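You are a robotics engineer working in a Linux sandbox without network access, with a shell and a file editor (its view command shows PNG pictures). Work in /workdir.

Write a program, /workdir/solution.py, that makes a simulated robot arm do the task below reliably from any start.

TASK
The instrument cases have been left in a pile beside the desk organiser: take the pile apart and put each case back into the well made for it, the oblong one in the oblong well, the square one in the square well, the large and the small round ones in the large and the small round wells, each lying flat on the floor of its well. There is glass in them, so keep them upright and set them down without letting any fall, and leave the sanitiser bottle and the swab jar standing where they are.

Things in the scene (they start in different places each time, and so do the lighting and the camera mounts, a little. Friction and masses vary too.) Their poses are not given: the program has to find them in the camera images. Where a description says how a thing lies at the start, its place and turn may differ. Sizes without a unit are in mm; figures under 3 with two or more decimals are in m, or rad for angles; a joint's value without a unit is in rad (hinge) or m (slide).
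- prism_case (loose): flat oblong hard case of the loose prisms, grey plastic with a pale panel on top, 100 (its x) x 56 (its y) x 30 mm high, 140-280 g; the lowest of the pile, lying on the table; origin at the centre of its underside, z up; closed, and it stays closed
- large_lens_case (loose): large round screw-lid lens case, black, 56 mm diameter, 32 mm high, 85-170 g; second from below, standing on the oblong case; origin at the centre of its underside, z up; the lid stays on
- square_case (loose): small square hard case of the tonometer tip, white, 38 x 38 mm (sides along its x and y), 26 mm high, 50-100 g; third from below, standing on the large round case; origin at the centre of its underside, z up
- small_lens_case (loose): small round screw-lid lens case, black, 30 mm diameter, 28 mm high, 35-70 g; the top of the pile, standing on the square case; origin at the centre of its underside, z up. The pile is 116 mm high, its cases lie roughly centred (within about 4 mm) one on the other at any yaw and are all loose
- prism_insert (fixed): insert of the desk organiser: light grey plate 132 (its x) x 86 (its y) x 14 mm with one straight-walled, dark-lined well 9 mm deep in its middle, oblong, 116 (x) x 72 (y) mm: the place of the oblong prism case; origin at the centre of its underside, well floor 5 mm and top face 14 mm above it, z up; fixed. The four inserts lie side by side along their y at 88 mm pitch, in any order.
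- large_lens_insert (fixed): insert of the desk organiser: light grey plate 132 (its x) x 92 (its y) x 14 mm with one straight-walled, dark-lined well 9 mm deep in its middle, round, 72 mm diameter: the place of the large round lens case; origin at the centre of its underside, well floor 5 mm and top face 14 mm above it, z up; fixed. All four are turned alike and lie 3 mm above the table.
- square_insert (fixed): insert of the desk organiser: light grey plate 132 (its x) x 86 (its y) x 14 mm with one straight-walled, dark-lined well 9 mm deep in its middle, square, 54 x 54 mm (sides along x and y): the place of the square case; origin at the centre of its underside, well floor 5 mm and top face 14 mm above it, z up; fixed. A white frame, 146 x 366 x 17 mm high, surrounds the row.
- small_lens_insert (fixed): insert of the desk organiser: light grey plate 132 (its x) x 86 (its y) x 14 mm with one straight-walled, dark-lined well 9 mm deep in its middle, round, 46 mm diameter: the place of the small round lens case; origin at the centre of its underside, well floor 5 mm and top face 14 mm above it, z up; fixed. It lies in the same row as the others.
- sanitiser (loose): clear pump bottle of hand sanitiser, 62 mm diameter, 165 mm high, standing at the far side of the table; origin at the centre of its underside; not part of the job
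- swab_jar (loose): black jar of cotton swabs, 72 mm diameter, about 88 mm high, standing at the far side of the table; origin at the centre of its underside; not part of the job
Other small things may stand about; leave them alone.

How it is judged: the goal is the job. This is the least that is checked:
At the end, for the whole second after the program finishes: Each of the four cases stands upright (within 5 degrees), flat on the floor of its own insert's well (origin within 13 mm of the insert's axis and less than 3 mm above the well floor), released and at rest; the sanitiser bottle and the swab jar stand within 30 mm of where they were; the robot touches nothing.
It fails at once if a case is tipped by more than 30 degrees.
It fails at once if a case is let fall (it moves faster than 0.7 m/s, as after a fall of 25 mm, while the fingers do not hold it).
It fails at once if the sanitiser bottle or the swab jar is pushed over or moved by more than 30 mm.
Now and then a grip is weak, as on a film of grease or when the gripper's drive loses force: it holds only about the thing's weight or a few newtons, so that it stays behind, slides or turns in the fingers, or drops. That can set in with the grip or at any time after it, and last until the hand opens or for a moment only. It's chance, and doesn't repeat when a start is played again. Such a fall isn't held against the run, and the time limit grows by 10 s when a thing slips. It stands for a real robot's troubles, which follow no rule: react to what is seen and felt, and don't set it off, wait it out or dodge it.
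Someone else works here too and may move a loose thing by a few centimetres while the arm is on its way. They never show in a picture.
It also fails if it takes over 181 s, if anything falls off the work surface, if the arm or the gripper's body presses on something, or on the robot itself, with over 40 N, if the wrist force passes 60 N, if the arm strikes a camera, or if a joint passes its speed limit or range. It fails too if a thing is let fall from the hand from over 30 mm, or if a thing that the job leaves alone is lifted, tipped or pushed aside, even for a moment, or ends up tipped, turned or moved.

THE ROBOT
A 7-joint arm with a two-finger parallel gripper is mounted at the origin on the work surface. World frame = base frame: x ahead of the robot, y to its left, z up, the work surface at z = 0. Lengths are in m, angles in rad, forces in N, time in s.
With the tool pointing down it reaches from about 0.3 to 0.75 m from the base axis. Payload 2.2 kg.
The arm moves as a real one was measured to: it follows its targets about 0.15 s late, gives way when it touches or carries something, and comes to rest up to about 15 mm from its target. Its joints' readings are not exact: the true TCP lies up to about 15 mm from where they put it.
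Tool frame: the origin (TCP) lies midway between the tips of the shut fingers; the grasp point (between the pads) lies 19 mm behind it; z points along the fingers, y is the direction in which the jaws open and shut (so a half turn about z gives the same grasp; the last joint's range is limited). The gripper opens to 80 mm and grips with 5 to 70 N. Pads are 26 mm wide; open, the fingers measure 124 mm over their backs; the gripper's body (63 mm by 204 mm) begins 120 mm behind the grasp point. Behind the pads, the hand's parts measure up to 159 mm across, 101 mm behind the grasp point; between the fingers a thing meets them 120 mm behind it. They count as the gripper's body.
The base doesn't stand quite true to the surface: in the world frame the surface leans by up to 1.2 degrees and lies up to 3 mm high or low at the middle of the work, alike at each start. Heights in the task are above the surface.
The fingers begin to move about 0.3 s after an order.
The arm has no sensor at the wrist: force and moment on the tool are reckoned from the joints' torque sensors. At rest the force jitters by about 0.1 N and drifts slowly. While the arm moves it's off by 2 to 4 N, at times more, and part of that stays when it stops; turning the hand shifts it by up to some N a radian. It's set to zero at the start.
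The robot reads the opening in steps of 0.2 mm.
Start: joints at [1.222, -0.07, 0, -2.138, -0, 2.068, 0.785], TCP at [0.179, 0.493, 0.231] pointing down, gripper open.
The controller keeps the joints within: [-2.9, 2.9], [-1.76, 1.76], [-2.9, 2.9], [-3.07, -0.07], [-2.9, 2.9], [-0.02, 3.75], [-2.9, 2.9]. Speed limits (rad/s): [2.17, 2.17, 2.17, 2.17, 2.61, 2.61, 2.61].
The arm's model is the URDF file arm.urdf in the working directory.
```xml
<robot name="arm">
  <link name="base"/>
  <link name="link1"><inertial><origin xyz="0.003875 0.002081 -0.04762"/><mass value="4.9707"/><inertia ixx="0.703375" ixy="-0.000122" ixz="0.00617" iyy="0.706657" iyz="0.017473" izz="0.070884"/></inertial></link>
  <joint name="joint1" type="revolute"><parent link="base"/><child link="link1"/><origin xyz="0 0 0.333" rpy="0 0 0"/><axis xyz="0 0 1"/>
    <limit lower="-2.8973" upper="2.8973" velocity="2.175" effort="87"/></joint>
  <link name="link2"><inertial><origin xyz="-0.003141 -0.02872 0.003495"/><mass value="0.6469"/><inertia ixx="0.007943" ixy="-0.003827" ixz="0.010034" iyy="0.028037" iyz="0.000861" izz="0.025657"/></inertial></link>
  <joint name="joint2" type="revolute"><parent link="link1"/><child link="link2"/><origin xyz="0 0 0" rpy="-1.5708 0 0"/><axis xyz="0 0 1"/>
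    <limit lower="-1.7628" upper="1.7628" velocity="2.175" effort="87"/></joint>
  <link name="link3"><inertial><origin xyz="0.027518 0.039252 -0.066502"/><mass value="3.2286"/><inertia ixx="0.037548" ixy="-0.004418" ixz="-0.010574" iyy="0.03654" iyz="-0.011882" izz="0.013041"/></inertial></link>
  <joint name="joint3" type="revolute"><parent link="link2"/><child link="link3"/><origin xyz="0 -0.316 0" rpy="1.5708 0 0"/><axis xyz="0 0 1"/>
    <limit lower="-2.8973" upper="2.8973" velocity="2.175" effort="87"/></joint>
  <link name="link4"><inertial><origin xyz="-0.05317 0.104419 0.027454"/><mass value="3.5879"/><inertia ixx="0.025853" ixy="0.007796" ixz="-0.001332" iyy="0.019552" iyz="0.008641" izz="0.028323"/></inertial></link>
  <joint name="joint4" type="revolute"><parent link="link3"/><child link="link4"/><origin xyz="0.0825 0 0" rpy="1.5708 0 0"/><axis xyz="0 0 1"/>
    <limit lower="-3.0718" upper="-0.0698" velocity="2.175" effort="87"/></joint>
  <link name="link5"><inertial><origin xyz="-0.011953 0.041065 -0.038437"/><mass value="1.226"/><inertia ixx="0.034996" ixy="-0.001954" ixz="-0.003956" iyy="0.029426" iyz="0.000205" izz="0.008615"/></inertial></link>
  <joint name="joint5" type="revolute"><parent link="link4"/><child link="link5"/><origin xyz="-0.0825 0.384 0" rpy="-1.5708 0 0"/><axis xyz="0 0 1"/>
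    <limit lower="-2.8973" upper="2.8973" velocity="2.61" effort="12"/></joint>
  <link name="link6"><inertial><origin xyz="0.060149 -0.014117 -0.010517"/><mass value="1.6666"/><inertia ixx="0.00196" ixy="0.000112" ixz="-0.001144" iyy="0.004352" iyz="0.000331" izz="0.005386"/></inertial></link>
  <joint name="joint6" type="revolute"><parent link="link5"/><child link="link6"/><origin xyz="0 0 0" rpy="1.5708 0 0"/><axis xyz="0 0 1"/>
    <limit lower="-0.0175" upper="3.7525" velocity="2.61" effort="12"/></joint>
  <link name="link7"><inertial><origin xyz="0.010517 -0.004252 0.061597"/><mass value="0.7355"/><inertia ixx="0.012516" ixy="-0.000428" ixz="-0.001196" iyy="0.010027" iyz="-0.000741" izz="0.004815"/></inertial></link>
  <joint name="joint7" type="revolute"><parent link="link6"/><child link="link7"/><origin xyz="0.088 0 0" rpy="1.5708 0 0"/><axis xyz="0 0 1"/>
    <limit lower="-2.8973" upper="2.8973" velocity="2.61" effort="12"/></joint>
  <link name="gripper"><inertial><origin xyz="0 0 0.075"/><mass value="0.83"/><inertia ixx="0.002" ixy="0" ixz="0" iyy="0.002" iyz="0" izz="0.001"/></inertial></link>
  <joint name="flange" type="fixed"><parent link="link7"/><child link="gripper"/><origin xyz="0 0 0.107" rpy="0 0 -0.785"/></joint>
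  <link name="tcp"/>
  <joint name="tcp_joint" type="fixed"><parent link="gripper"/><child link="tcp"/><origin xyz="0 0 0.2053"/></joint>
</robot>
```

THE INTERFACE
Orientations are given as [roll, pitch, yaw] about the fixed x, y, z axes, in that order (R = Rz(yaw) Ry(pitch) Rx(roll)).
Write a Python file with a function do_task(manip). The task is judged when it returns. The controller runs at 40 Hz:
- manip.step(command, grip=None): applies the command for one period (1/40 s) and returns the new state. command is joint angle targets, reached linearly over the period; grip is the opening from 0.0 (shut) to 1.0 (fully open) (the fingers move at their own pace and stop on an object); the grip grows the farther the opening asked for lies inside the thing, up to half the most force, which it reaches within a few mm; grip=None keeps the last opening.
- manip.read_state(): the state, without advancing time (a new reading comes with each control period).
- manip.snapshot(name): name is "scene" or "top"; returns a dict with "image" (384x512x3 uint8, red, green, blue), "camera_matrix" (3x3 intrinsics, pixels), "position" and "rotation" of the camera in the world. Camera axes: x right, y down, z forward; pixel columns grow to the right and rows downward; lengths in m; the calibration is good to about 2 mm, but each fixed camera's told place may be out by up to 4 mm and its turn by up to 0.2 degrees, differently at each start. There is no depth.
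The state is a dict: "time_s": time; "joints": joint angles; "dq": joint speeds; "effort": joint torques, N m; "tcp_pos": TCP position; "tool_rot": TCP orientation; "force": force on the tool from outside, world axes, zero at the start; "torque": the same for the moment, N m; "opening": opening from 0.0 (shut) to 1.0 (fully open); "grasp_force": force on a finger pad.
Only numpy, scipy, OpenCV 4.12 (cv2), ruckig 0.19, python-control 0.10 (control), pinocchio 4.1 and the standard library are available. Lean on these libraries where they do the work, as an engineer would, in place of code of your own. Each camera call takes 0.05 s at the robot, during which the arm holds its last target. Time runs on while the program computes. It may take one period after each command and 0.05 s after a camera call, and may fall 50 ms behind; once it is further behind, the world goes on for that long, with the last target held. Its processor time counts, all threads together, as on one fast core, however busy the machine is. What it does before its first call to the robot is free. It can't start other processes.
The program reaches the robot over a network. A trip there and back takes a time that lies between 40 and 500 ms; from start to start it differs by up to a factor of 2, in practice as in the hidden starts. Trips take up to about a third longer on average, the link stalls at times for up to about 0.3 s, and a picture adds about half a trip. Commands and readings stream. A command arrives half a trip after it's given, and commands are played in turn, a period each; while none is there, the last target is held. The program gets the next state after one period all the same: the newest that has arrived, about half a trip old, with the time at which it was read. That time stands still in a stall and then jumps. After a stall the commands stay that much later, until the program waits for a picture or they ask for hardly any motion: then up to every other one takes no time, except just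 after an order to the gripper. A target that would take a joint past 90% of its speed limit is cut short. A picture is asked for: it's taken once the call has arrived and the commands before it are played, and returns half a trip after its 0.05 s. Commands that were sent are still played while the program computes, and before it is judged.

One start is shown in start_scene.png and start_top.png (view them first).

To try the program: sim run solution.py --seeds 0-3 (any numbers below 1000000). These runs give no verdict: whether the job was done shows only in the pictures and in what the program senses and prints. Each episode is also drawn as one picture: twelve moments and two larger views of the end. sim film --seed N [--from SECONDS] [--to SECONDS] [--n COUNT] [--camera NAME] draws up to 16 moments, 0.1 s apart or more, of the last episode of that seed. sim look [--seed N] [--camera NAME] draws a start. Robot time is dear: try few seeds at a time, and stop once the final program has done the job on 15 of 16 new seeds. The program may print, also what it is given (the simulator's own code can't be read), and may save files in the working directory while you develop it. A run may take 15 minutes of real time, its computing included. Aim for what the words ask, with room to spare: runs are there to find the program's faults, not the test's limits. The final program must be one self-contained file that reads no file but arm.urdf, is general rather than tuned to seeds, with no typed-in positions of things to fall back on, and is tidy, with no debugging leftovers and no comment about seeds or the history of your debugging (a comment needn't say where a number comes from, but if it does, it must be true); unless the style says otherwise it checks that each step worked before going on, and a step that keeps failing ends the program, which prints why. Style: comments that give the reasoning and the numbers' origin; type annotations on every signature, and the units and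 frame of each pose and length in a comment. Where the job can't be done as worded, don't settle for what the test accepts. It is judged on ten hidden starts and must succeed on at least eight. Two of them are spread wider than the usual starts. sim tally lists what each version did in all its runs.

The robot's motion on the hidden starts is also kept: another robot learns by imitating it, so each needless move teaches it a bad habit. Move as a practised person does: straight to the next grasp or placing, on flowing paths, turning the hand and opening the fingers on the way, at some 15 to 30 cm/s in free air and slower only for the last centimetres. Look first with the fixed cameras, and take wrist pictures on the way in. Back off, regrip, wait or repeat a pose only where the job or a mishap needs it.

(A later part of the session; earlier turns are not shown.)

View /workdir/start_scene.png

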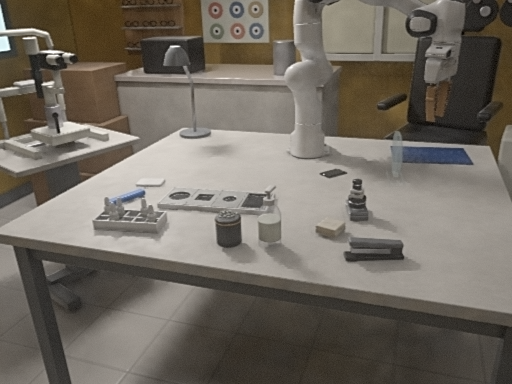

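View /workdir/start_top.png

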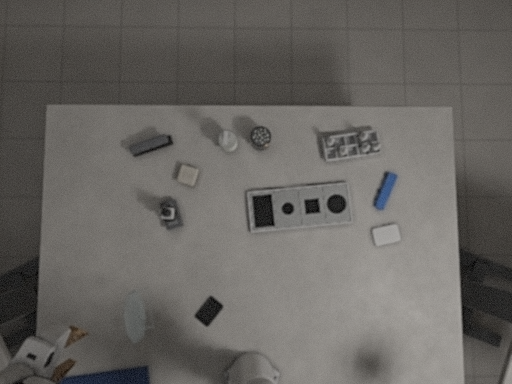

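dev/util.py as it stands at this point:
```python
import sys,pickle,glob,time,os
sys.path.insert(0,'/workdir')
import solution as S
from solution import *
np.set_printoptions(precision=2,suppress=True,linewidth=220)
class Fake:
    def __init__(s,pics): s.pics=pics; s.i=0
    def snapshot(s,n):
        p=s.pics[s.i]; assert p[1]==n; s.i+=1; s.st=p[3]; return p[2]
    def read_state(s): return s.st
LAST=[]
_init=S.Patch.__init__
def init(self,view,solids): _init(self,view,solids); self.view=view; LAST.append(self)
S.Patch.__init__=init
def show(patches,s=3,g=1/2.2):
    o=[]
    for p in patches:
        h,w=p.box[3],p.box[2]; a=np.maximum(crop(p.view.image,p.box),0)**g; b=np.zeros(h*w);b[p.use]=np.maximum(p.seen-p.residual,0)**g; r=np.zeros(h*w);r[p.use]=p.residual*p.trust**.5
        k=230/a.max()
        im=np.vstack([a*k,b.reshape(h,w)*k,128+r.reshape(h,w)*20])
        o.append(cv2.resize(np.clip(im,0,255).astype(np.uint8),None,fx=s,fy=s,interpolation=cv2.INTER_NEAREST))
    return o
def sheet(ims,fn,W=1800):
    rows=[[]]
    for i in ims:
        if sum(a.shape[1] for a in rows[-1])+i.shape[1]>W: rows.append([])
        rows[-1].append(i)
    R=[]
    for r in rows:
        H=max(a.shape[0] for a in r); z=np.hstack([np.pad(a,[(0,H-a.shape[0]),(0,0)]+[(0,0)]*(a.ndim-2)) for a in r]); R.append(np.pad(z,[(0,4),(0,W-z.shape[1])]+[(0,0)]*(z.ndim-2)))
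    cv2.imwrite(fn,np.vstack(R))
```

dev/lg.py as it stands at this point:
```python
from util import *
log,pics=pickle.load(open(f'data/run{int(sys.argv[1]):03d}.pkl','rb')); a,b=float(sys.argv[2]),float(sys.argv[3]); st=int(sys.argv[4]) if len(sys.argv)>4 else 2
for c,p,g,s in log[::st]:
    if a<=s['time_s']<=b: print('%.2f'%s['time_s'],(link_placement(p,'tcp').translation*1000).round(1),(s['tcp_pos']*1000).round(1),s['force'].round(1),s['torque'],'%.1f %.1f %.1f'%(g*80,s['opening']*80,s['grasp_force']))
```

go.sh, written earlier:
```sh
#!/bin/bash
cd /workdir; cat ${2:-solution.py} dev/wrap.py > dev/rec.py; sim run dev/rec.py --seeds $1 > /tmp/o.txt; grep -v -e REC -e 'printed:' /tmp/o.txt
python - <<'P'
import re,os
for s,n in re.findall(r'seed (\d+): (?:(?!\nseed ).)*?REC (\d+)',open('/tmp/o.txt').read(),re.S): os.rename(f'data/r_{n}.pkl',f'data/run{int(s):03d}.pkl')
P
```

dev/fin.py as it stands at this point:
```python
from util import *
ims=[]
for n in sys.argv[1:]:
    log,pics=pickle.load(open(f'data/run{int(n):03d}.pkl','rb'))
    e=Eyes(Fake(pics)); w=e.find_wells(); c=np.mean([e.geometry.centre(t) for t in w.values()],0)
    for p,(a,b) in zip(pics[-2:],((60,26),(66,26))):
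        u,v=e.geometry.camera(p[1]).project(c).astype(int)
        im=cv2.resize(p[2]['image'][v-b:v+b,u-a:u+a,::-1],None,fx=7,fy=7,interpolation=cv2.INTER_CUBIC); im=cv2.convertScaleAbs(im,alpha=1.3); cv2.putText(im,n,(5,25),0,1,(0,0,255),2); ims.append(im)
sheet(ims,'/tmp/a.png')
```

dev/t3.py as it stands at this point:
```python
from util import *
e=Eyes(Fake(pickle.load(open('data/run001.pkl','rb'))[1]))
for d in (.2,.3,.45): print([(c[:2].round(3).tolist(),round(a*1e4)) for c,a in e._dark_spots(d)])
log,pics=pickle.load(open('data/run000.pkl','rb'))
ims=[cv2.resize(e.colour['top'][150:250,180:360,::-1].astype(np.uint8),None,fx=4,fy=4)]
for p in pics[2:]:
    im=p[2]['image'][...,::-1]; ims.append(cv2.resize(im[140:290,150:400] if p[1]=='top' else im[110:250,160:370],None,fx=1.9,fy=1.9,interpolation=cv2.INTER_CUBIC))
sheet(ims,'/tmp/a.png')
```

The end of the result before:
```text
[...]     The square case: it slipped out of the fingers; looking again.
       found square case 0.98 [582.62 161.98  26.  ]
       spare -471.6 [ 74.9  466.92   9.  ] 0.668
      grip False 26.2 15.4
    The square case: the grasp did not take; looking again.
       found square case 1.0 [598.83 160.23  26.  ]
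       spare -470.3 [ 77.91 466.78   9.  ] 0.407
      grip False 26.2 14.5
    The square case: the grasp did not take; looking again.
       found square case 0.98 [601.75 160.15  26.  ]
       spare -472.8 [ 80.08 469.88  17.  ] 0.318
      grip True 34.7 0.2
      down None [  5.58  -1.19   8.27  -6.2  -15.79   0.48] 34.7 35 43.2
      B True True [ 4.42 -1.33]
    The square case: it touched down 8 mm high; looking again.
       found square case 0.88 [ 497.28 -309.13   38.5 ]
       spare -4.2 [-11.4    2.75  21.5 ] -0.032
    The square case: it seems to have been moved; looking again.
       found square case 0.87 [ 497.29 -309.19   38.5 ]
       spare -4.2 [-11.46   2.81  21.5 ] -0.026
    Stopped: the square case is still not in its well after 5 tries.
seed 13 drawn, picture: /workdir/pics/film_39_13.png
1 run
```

```bash
cd /workdir; cat > dev/v5.py <<'E'
from util import *
ims=[]
for a in sys.argv[1:]:
    n,x,y,lo,hi=a.split(','); log,pics=pickle.load(open(f'data/run{int(n):03d}.pkl','rb')); e=Eyes(Fake(pics)); e.find_wells()
    for i,p in enumerate(pics):
        if not float(lo)<=p[3]['time_s']<=float(hi): continue
        u,v=e.geometry.camera(p[1]).project(np.array([float(x),float(y),.03])).astype(int)
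        im=cv2.convertScaleAbs(cv2.resize(p[2]['image'][v-25:v+25,u-30:u+30,::-1],None,fx=5,fy=5,interpolation=cv2.INTER_CUBIC),alpha=1.2); cv2.putText(im,'%s %d %.1f'%(n,i,p[3]['time_s']),(5,20),0,.6,(0,0,255),2); ims.append(im)
sheet(ims,'/tmp/a.png')
E
python dev/v5.py 12,.61,.135,9,17 12,.61,-.12,28,41 13,.57,.19,19,40 13,.51,-.30,43,51; python dev/lg.py 12 18.9 20 3 | cut -c1-110
```

View /tmp/a.png

```text
18.95 [610.5  28.6  30.6] [610.   27.8  42.1] [-0.8  1.8  0.7] [-0.08 -0.29  0.3 ] 18.0 23.6 35.0
19.02 [610.5  28.7  28. ] [610.1  27.8  38.7] [-1.3  1.  -0.1] [-0.06 -0.35  0.35] 18.0 23.6 35.0
19.10 [610.6  28.8  25.4] [610.1  27.8  36.2] [-2.3  2.3  0.9] [-0.2  -0.57  0.55] 18.0 23.6 35.0
19.16 [610.6  28.9  22.8] [610.1  27.8  34.3] [-1.1  3.8  0.7] [-0.59 -0.27  0.5 ] 18.0 23.6 35.0
19.24 [610.6  29.   20.1] [610.1  27.8  31.6] [-2.1  4.1  1.5] [-0.49 -0.59  0.68] 18.0 23.6 35.0
19.32 [610.7  29.1  17.8] [610.1  27.8  28.7] [-1.5  3.6  0.9] [-0.51 -0.38  0.54] 18.0 23.6 35.0
19.39 [610.7  29.1  17.1] [610.2  27.9  27.5] [-3.9  3.4  8.5] [-0.4   0.65  0.48] 18.0 23.6 35.0
19.48 [610.7  29.1  17.1] [610.1  27.9  27.5] [-4.1  3.5  9.3] [-0.51  0.68  0.47] 18.0 23.6 35.0
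19.56 [610.7  29.1  17.1] [610.1  27.9  27.5] [-4.7  3.1 10.3] [-0.58  0.65  0.52] 18.0 23.6 35.0
19.62 [610.7  29.1  17.1] [610.1  28.   27.4] [-4.5  3.2 10.8] [-0.69  0.66  0.51] 18.0 23.8 35.0
19.71 [610.7  29.1  17.2] [610.1  28.   27.5] [-4.2  2.8 10.7] [-0.68  0.75  0.43] 41.0 23.8 35.0
19.77 [610.6  29.   18.7] [610.1  28.   27.4] [-3.9  2.8 11.5] [-0.66  0.81  0.38] 41.0 23.8 35.0
19.85 [610.6  28.9  22.1] [610.1  28.   27.4] [-3.9  2.8 11.3] [-0.67  0.81  0.39] 41.0 23.8 35.0
19.91 [610.6  28.8  25.7] [610.1  28.   27.4] [-3.9  2.7 11.2] [-0.68  0.83  0.38] 41.0 23.8 35.0
20.00 [610.5  28.7  27.3] [610.1  28.   27.4] [-4.   2.8 11.3] [-0.68  0.8   0.4 ] 41.0 23.8 35.0
```

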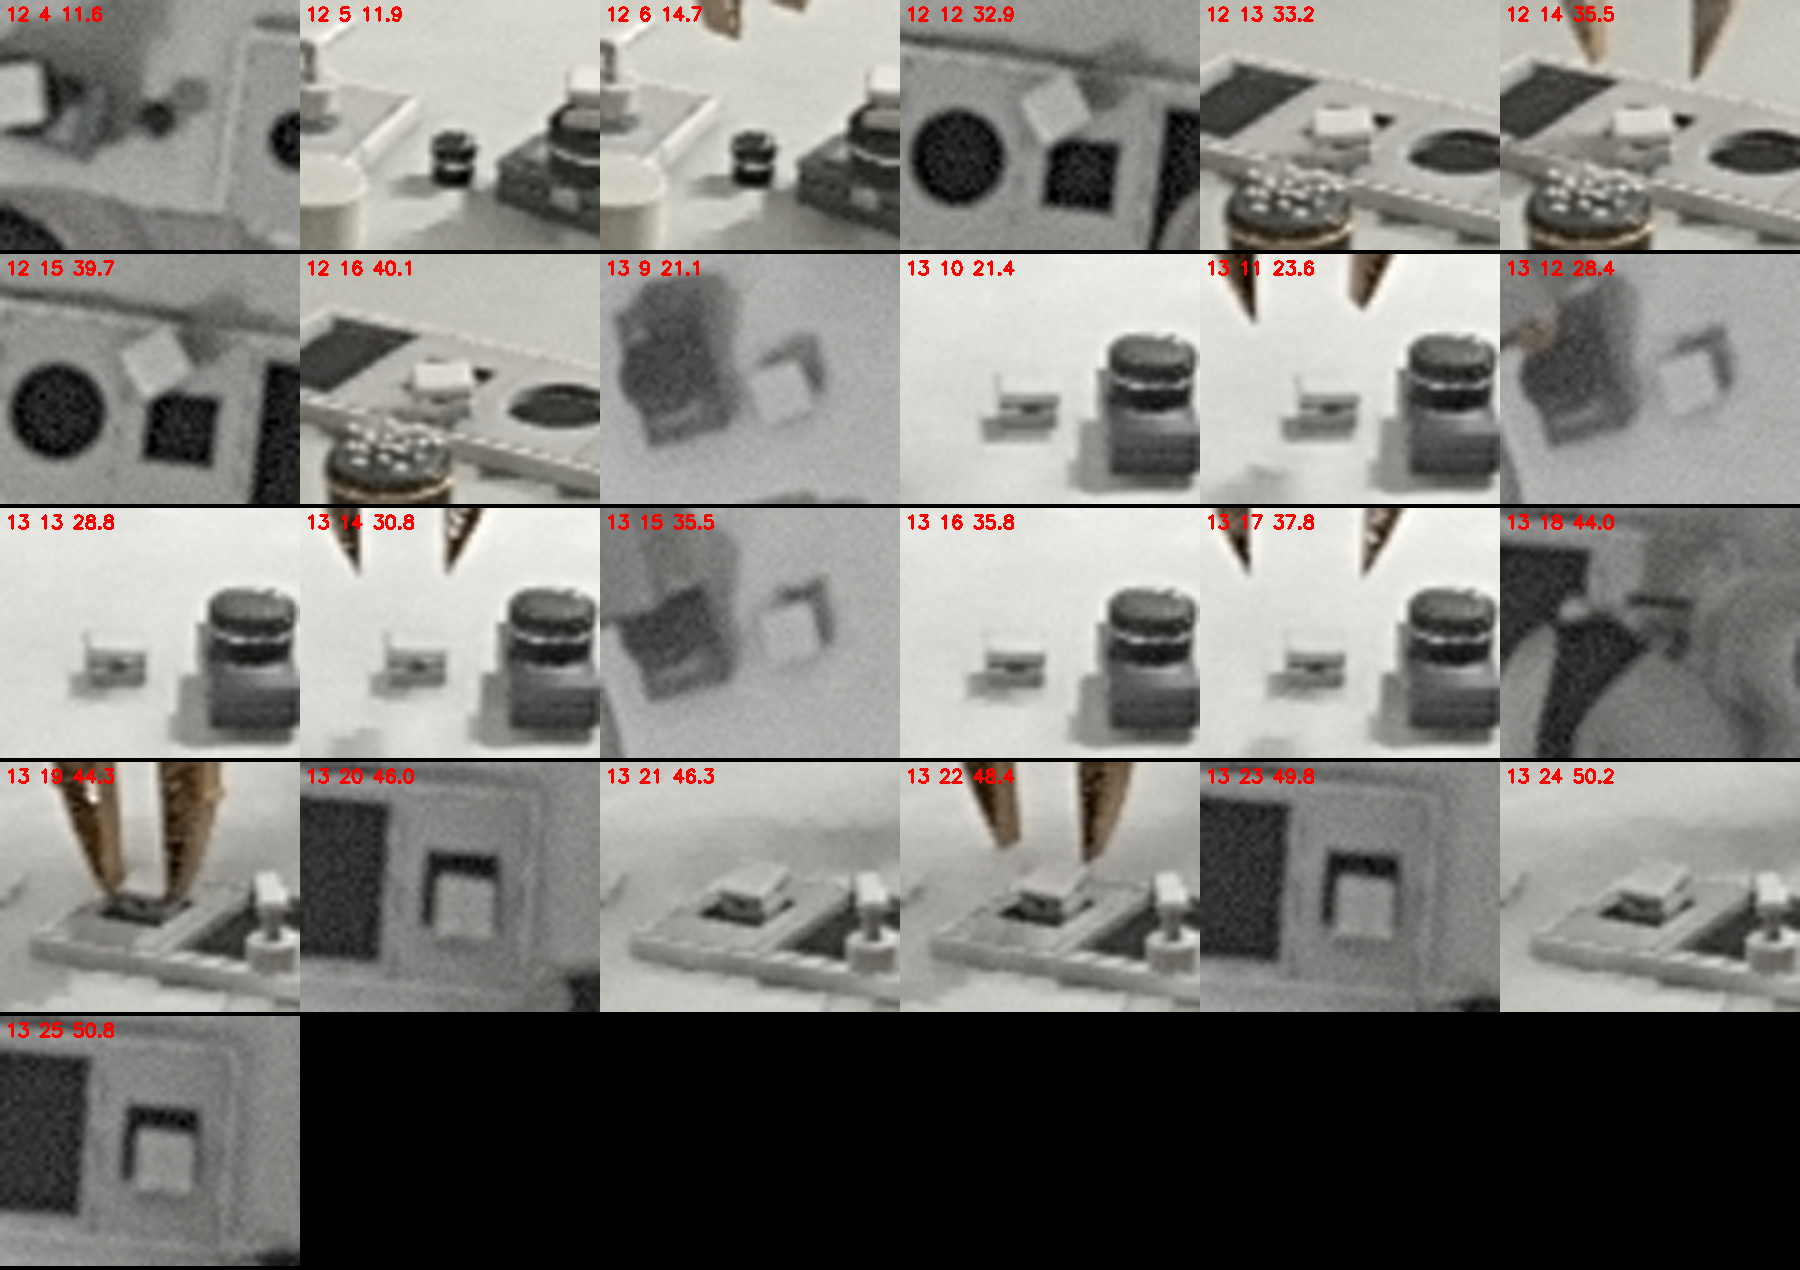

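```bash
cd /workdir; cat > dev/scatter.py <<'E'

def _run(self):
    rng=np.random.default_rng(int(self.centre(self.pile[0])[0]*1e6)); P=self.centre(self.pile[0]); mid=np.mean([self.centre(w) for w in self.wells.values()],0); used=[]
    while self.pile:
        case=self.pile[-1]; k=case.kind; take,leave,op=self.choose_grasp(case); self.alarms=9; self.approach(case,take,op); self.grip(case,take); self.pile.pop()
        w=self.wells[k]; W=self.centre(w); s=self.pose(); mode=rng.choice(['table','table','plate','rim']) if k is not SQUARE else rng.choice(['table','table','plate'])
        if mode=='plate' and k is not SQUARE and k is not SMALL: mode='rim'
        yaw=rng.uniform(-.7,.7)
        if mode=='table':
            for _ in range(500):
                p=np.r_[rng.uniform(.36,.68),rng.uniform(-.25,.25)]; l=(p-mid[:2])@turn(w.yaw)[:2,:2]
                if (abs(l[0])>.073+.07 or abs(l[1])>.183+.07) and np.linalg.norm(p-P[:2])>.11 and all(np.linalg.norm(p-u)>.12 for u in used) and not (p[0]>.58 and p[1]>.1): break
            z=0; used.append(p)
        if mode=='plate': p=W[:2]+[rng.choice([-1,1])*.046,rng.uniform(-.015,.015)]; z=PLATE_Z
        if mode=='rim':
            a=rng.uniform(0,6.28) if not k.period else rng.integers(4)*np.pi/2+w.yaw; p=W[:2]+.012*np.r_[np.cos(a),np.sin(a)]; z=PLATE_Z; yaw=leave
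        g=np.r_[p,z+HANG+.0005,0,0,yaw]; self.arm.load=k.mass
        self.move(arc(s,g+raised(.01),.065,self.hills(.025))); self.move(self.shift(g,SLOW)); self.arm.settle()
        self.arm.opening=k.width+.012; self.arm.load=0; self.arm.hold(lambda:False,.7); self.stand_clear([g[:3]]+[P]*bool(self.pile),.06)
        self.pile=self.eyes.follow(self.pile); print(k.name,mode,g*1000)
        self.eyes.manip.pics[-1]=self.eyes.manip.pics[-1][:4]+((k.name,mode,g,[(c.kind.name,self.centre(c),c.yaw) for c in self.pile]),)
Job.run=_run
E
cat solution.py dev/scatter.py > dev/inj.py; dev/go.sh 50-55 dev/inj.py | cut -c1-120
```

```text
seed 50: ran (41.53 s, 1.3 s of it while the program computed)
  peaks (forces smoothed over 0.04 s; joint_speed as a share of its limit): {'wrist_N': 3.61, 'joint_speed': 0.41}
      grip True 26.5 0.0
    small round case rim [480.65 435.02  28.5    0.     0.   192.21]
      grip True 35.7 -0.1
    square case table [453.13 -32.25  11.5    0.     0.   367.63]
      grip True 52.9 0.1
    large round case rim [494.27 325.36  28.5    0.     0.   192.21]
      grip True 53.5 0.4
    oblong case table [603.31  27.8   11.5    0.     0.   312.28]
    All four cases are in their wells.
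seed 51: ran (40.83 s, 1.53 s of it while the program computed)
  peaks (forces smoothed over 0.04 s; joint_speed as a share of its limit): {'wrist_N': 3.98, 'joint_speed': 0.55}
      grip True 26.7 -0.0
    small round case plate [ 596.44 -208.43   28.5     0.      0.    229.67]
      grip True 35.5 -0.0
    square case table [393.12  31.34  11.5    0.     0.    13.06]
      grip True 52.9 0.2
    large round case rim [ 524.82 -361.19   28.5     0.      0.   -112.08]
      grip True 53.9 0.5
    oblong case rim [ 571.88 -110.81   28.5     0.      0.   -112.08]
    All four cases are in their wells.
seed 52: ran (39.4 s, 1.63 s of it while the program computed)
  peaks (forces smoothed over 0.04 s; joint_speed as a share of its limit): {'wrist_N': 4.33, 'joint_speed': 0.48}
      grip True 26.5 -0.1
    small round case rim [ 636.07 -173.48   28.5     0.      0.   -198.15]
      grip True 35.5 -0.0
    square case plate [ 607.19 -108.42   28.5     0.      0.    151.02]
      grip True 52.9 -0.1
    large round case rim [ 671.88  -24.77   28.5     0.      0.   -198.15]
      grip True 53.7 0.4
    oblong case rim [ 606.64 -269.05   28.5     0.      0.   -198.15]
    All four cases are in their wells.
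seed 53: ran (40.56 s, 1.63 s of it while the program computed)
  peaks (forces smoothed over 0.04 s; joint_speed as a share of its limit): {'wrist_N': 3.97, 'joint_speed': 0.68}
      grip True 26.5 0.0
    small round case table [644.1   30.21  11.5    0.     0.   417.09]
      grip True 34.7 0.0
    square case table [485.51   3.24  11.5    0.     0.   553.8 ]
      grip True 51.7 0.2
    large round case table [ 380.26  223.12   11.5     0.      0.   -548.79]
      grip True 52.9 0.3
    oblong case table [ 651.14 -143.81   11.5     0.      0.    237.61]
    All four cases are in their wells.
seed 54: ran (43.01 s, 1.65 s of it while the program computed)
  peaks (forces smoothed over 0.04 s; joint_speed as a share of its limit): {'wrist_N': 2.91, 'joint_speed': 0.61}
      grip True 26.5 -0.2
    small round case rim [ 448.49 -282.73   28.5     0.      0.     30.89]
      grip True 35.5 -0.3
    square case table [ 609.75 -209.47   11.5     0.      0.    118.97]
      grip True 52.9 -0.2
    large round case table [522.17 200.29  11.5    0.     0.   215.23]
      grip True 53.5 0.4
    oblong case table [677.38 -14.42  11.5    0.     0.   694.6 ]
    All four cases are in their wells.
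seed 55: ran (41.51 s, 0.99 s of it while the program computed)
  peaks (forces smoothed over 0.04 s; joint_speed as a share of its limit): {'wrist_N': 4.14, 'joint_speed': 0.54}
      grip True 26.7 -0.1
    small round case table [ 401.42 -120.19   11.5     0.      0.    115.95]
      grip True 35.7 0.1
    square case table [402.99  37.54  11.5    0.     0.   103.91]
      grip True 52.9 0.1
    large round case rim [ 584.45 -162.28   28.5     0.      0.   -110.15]
      grip True 53.9 0.5
    oblong case rim [ 592.48 -261.57   28.5     0.      0.   -110.15]
    All four cases are in their wells.
seed 50 drawn, picture: /workdir/pics/film_45_50.png
seed 51 drawn, picture: /workdir/pics/film_45_51.png
seed 52 drawn, picture: /workdir/pics/film_45_52.png
seed 53 drawn, picture: /workdir/pics/film_45_53.png
seed 54 drawn, picture: /workdir/pics/film_45_54.png
seed 55 drawn, picture: /workdir/pics/film_45_55.png
6 run
```

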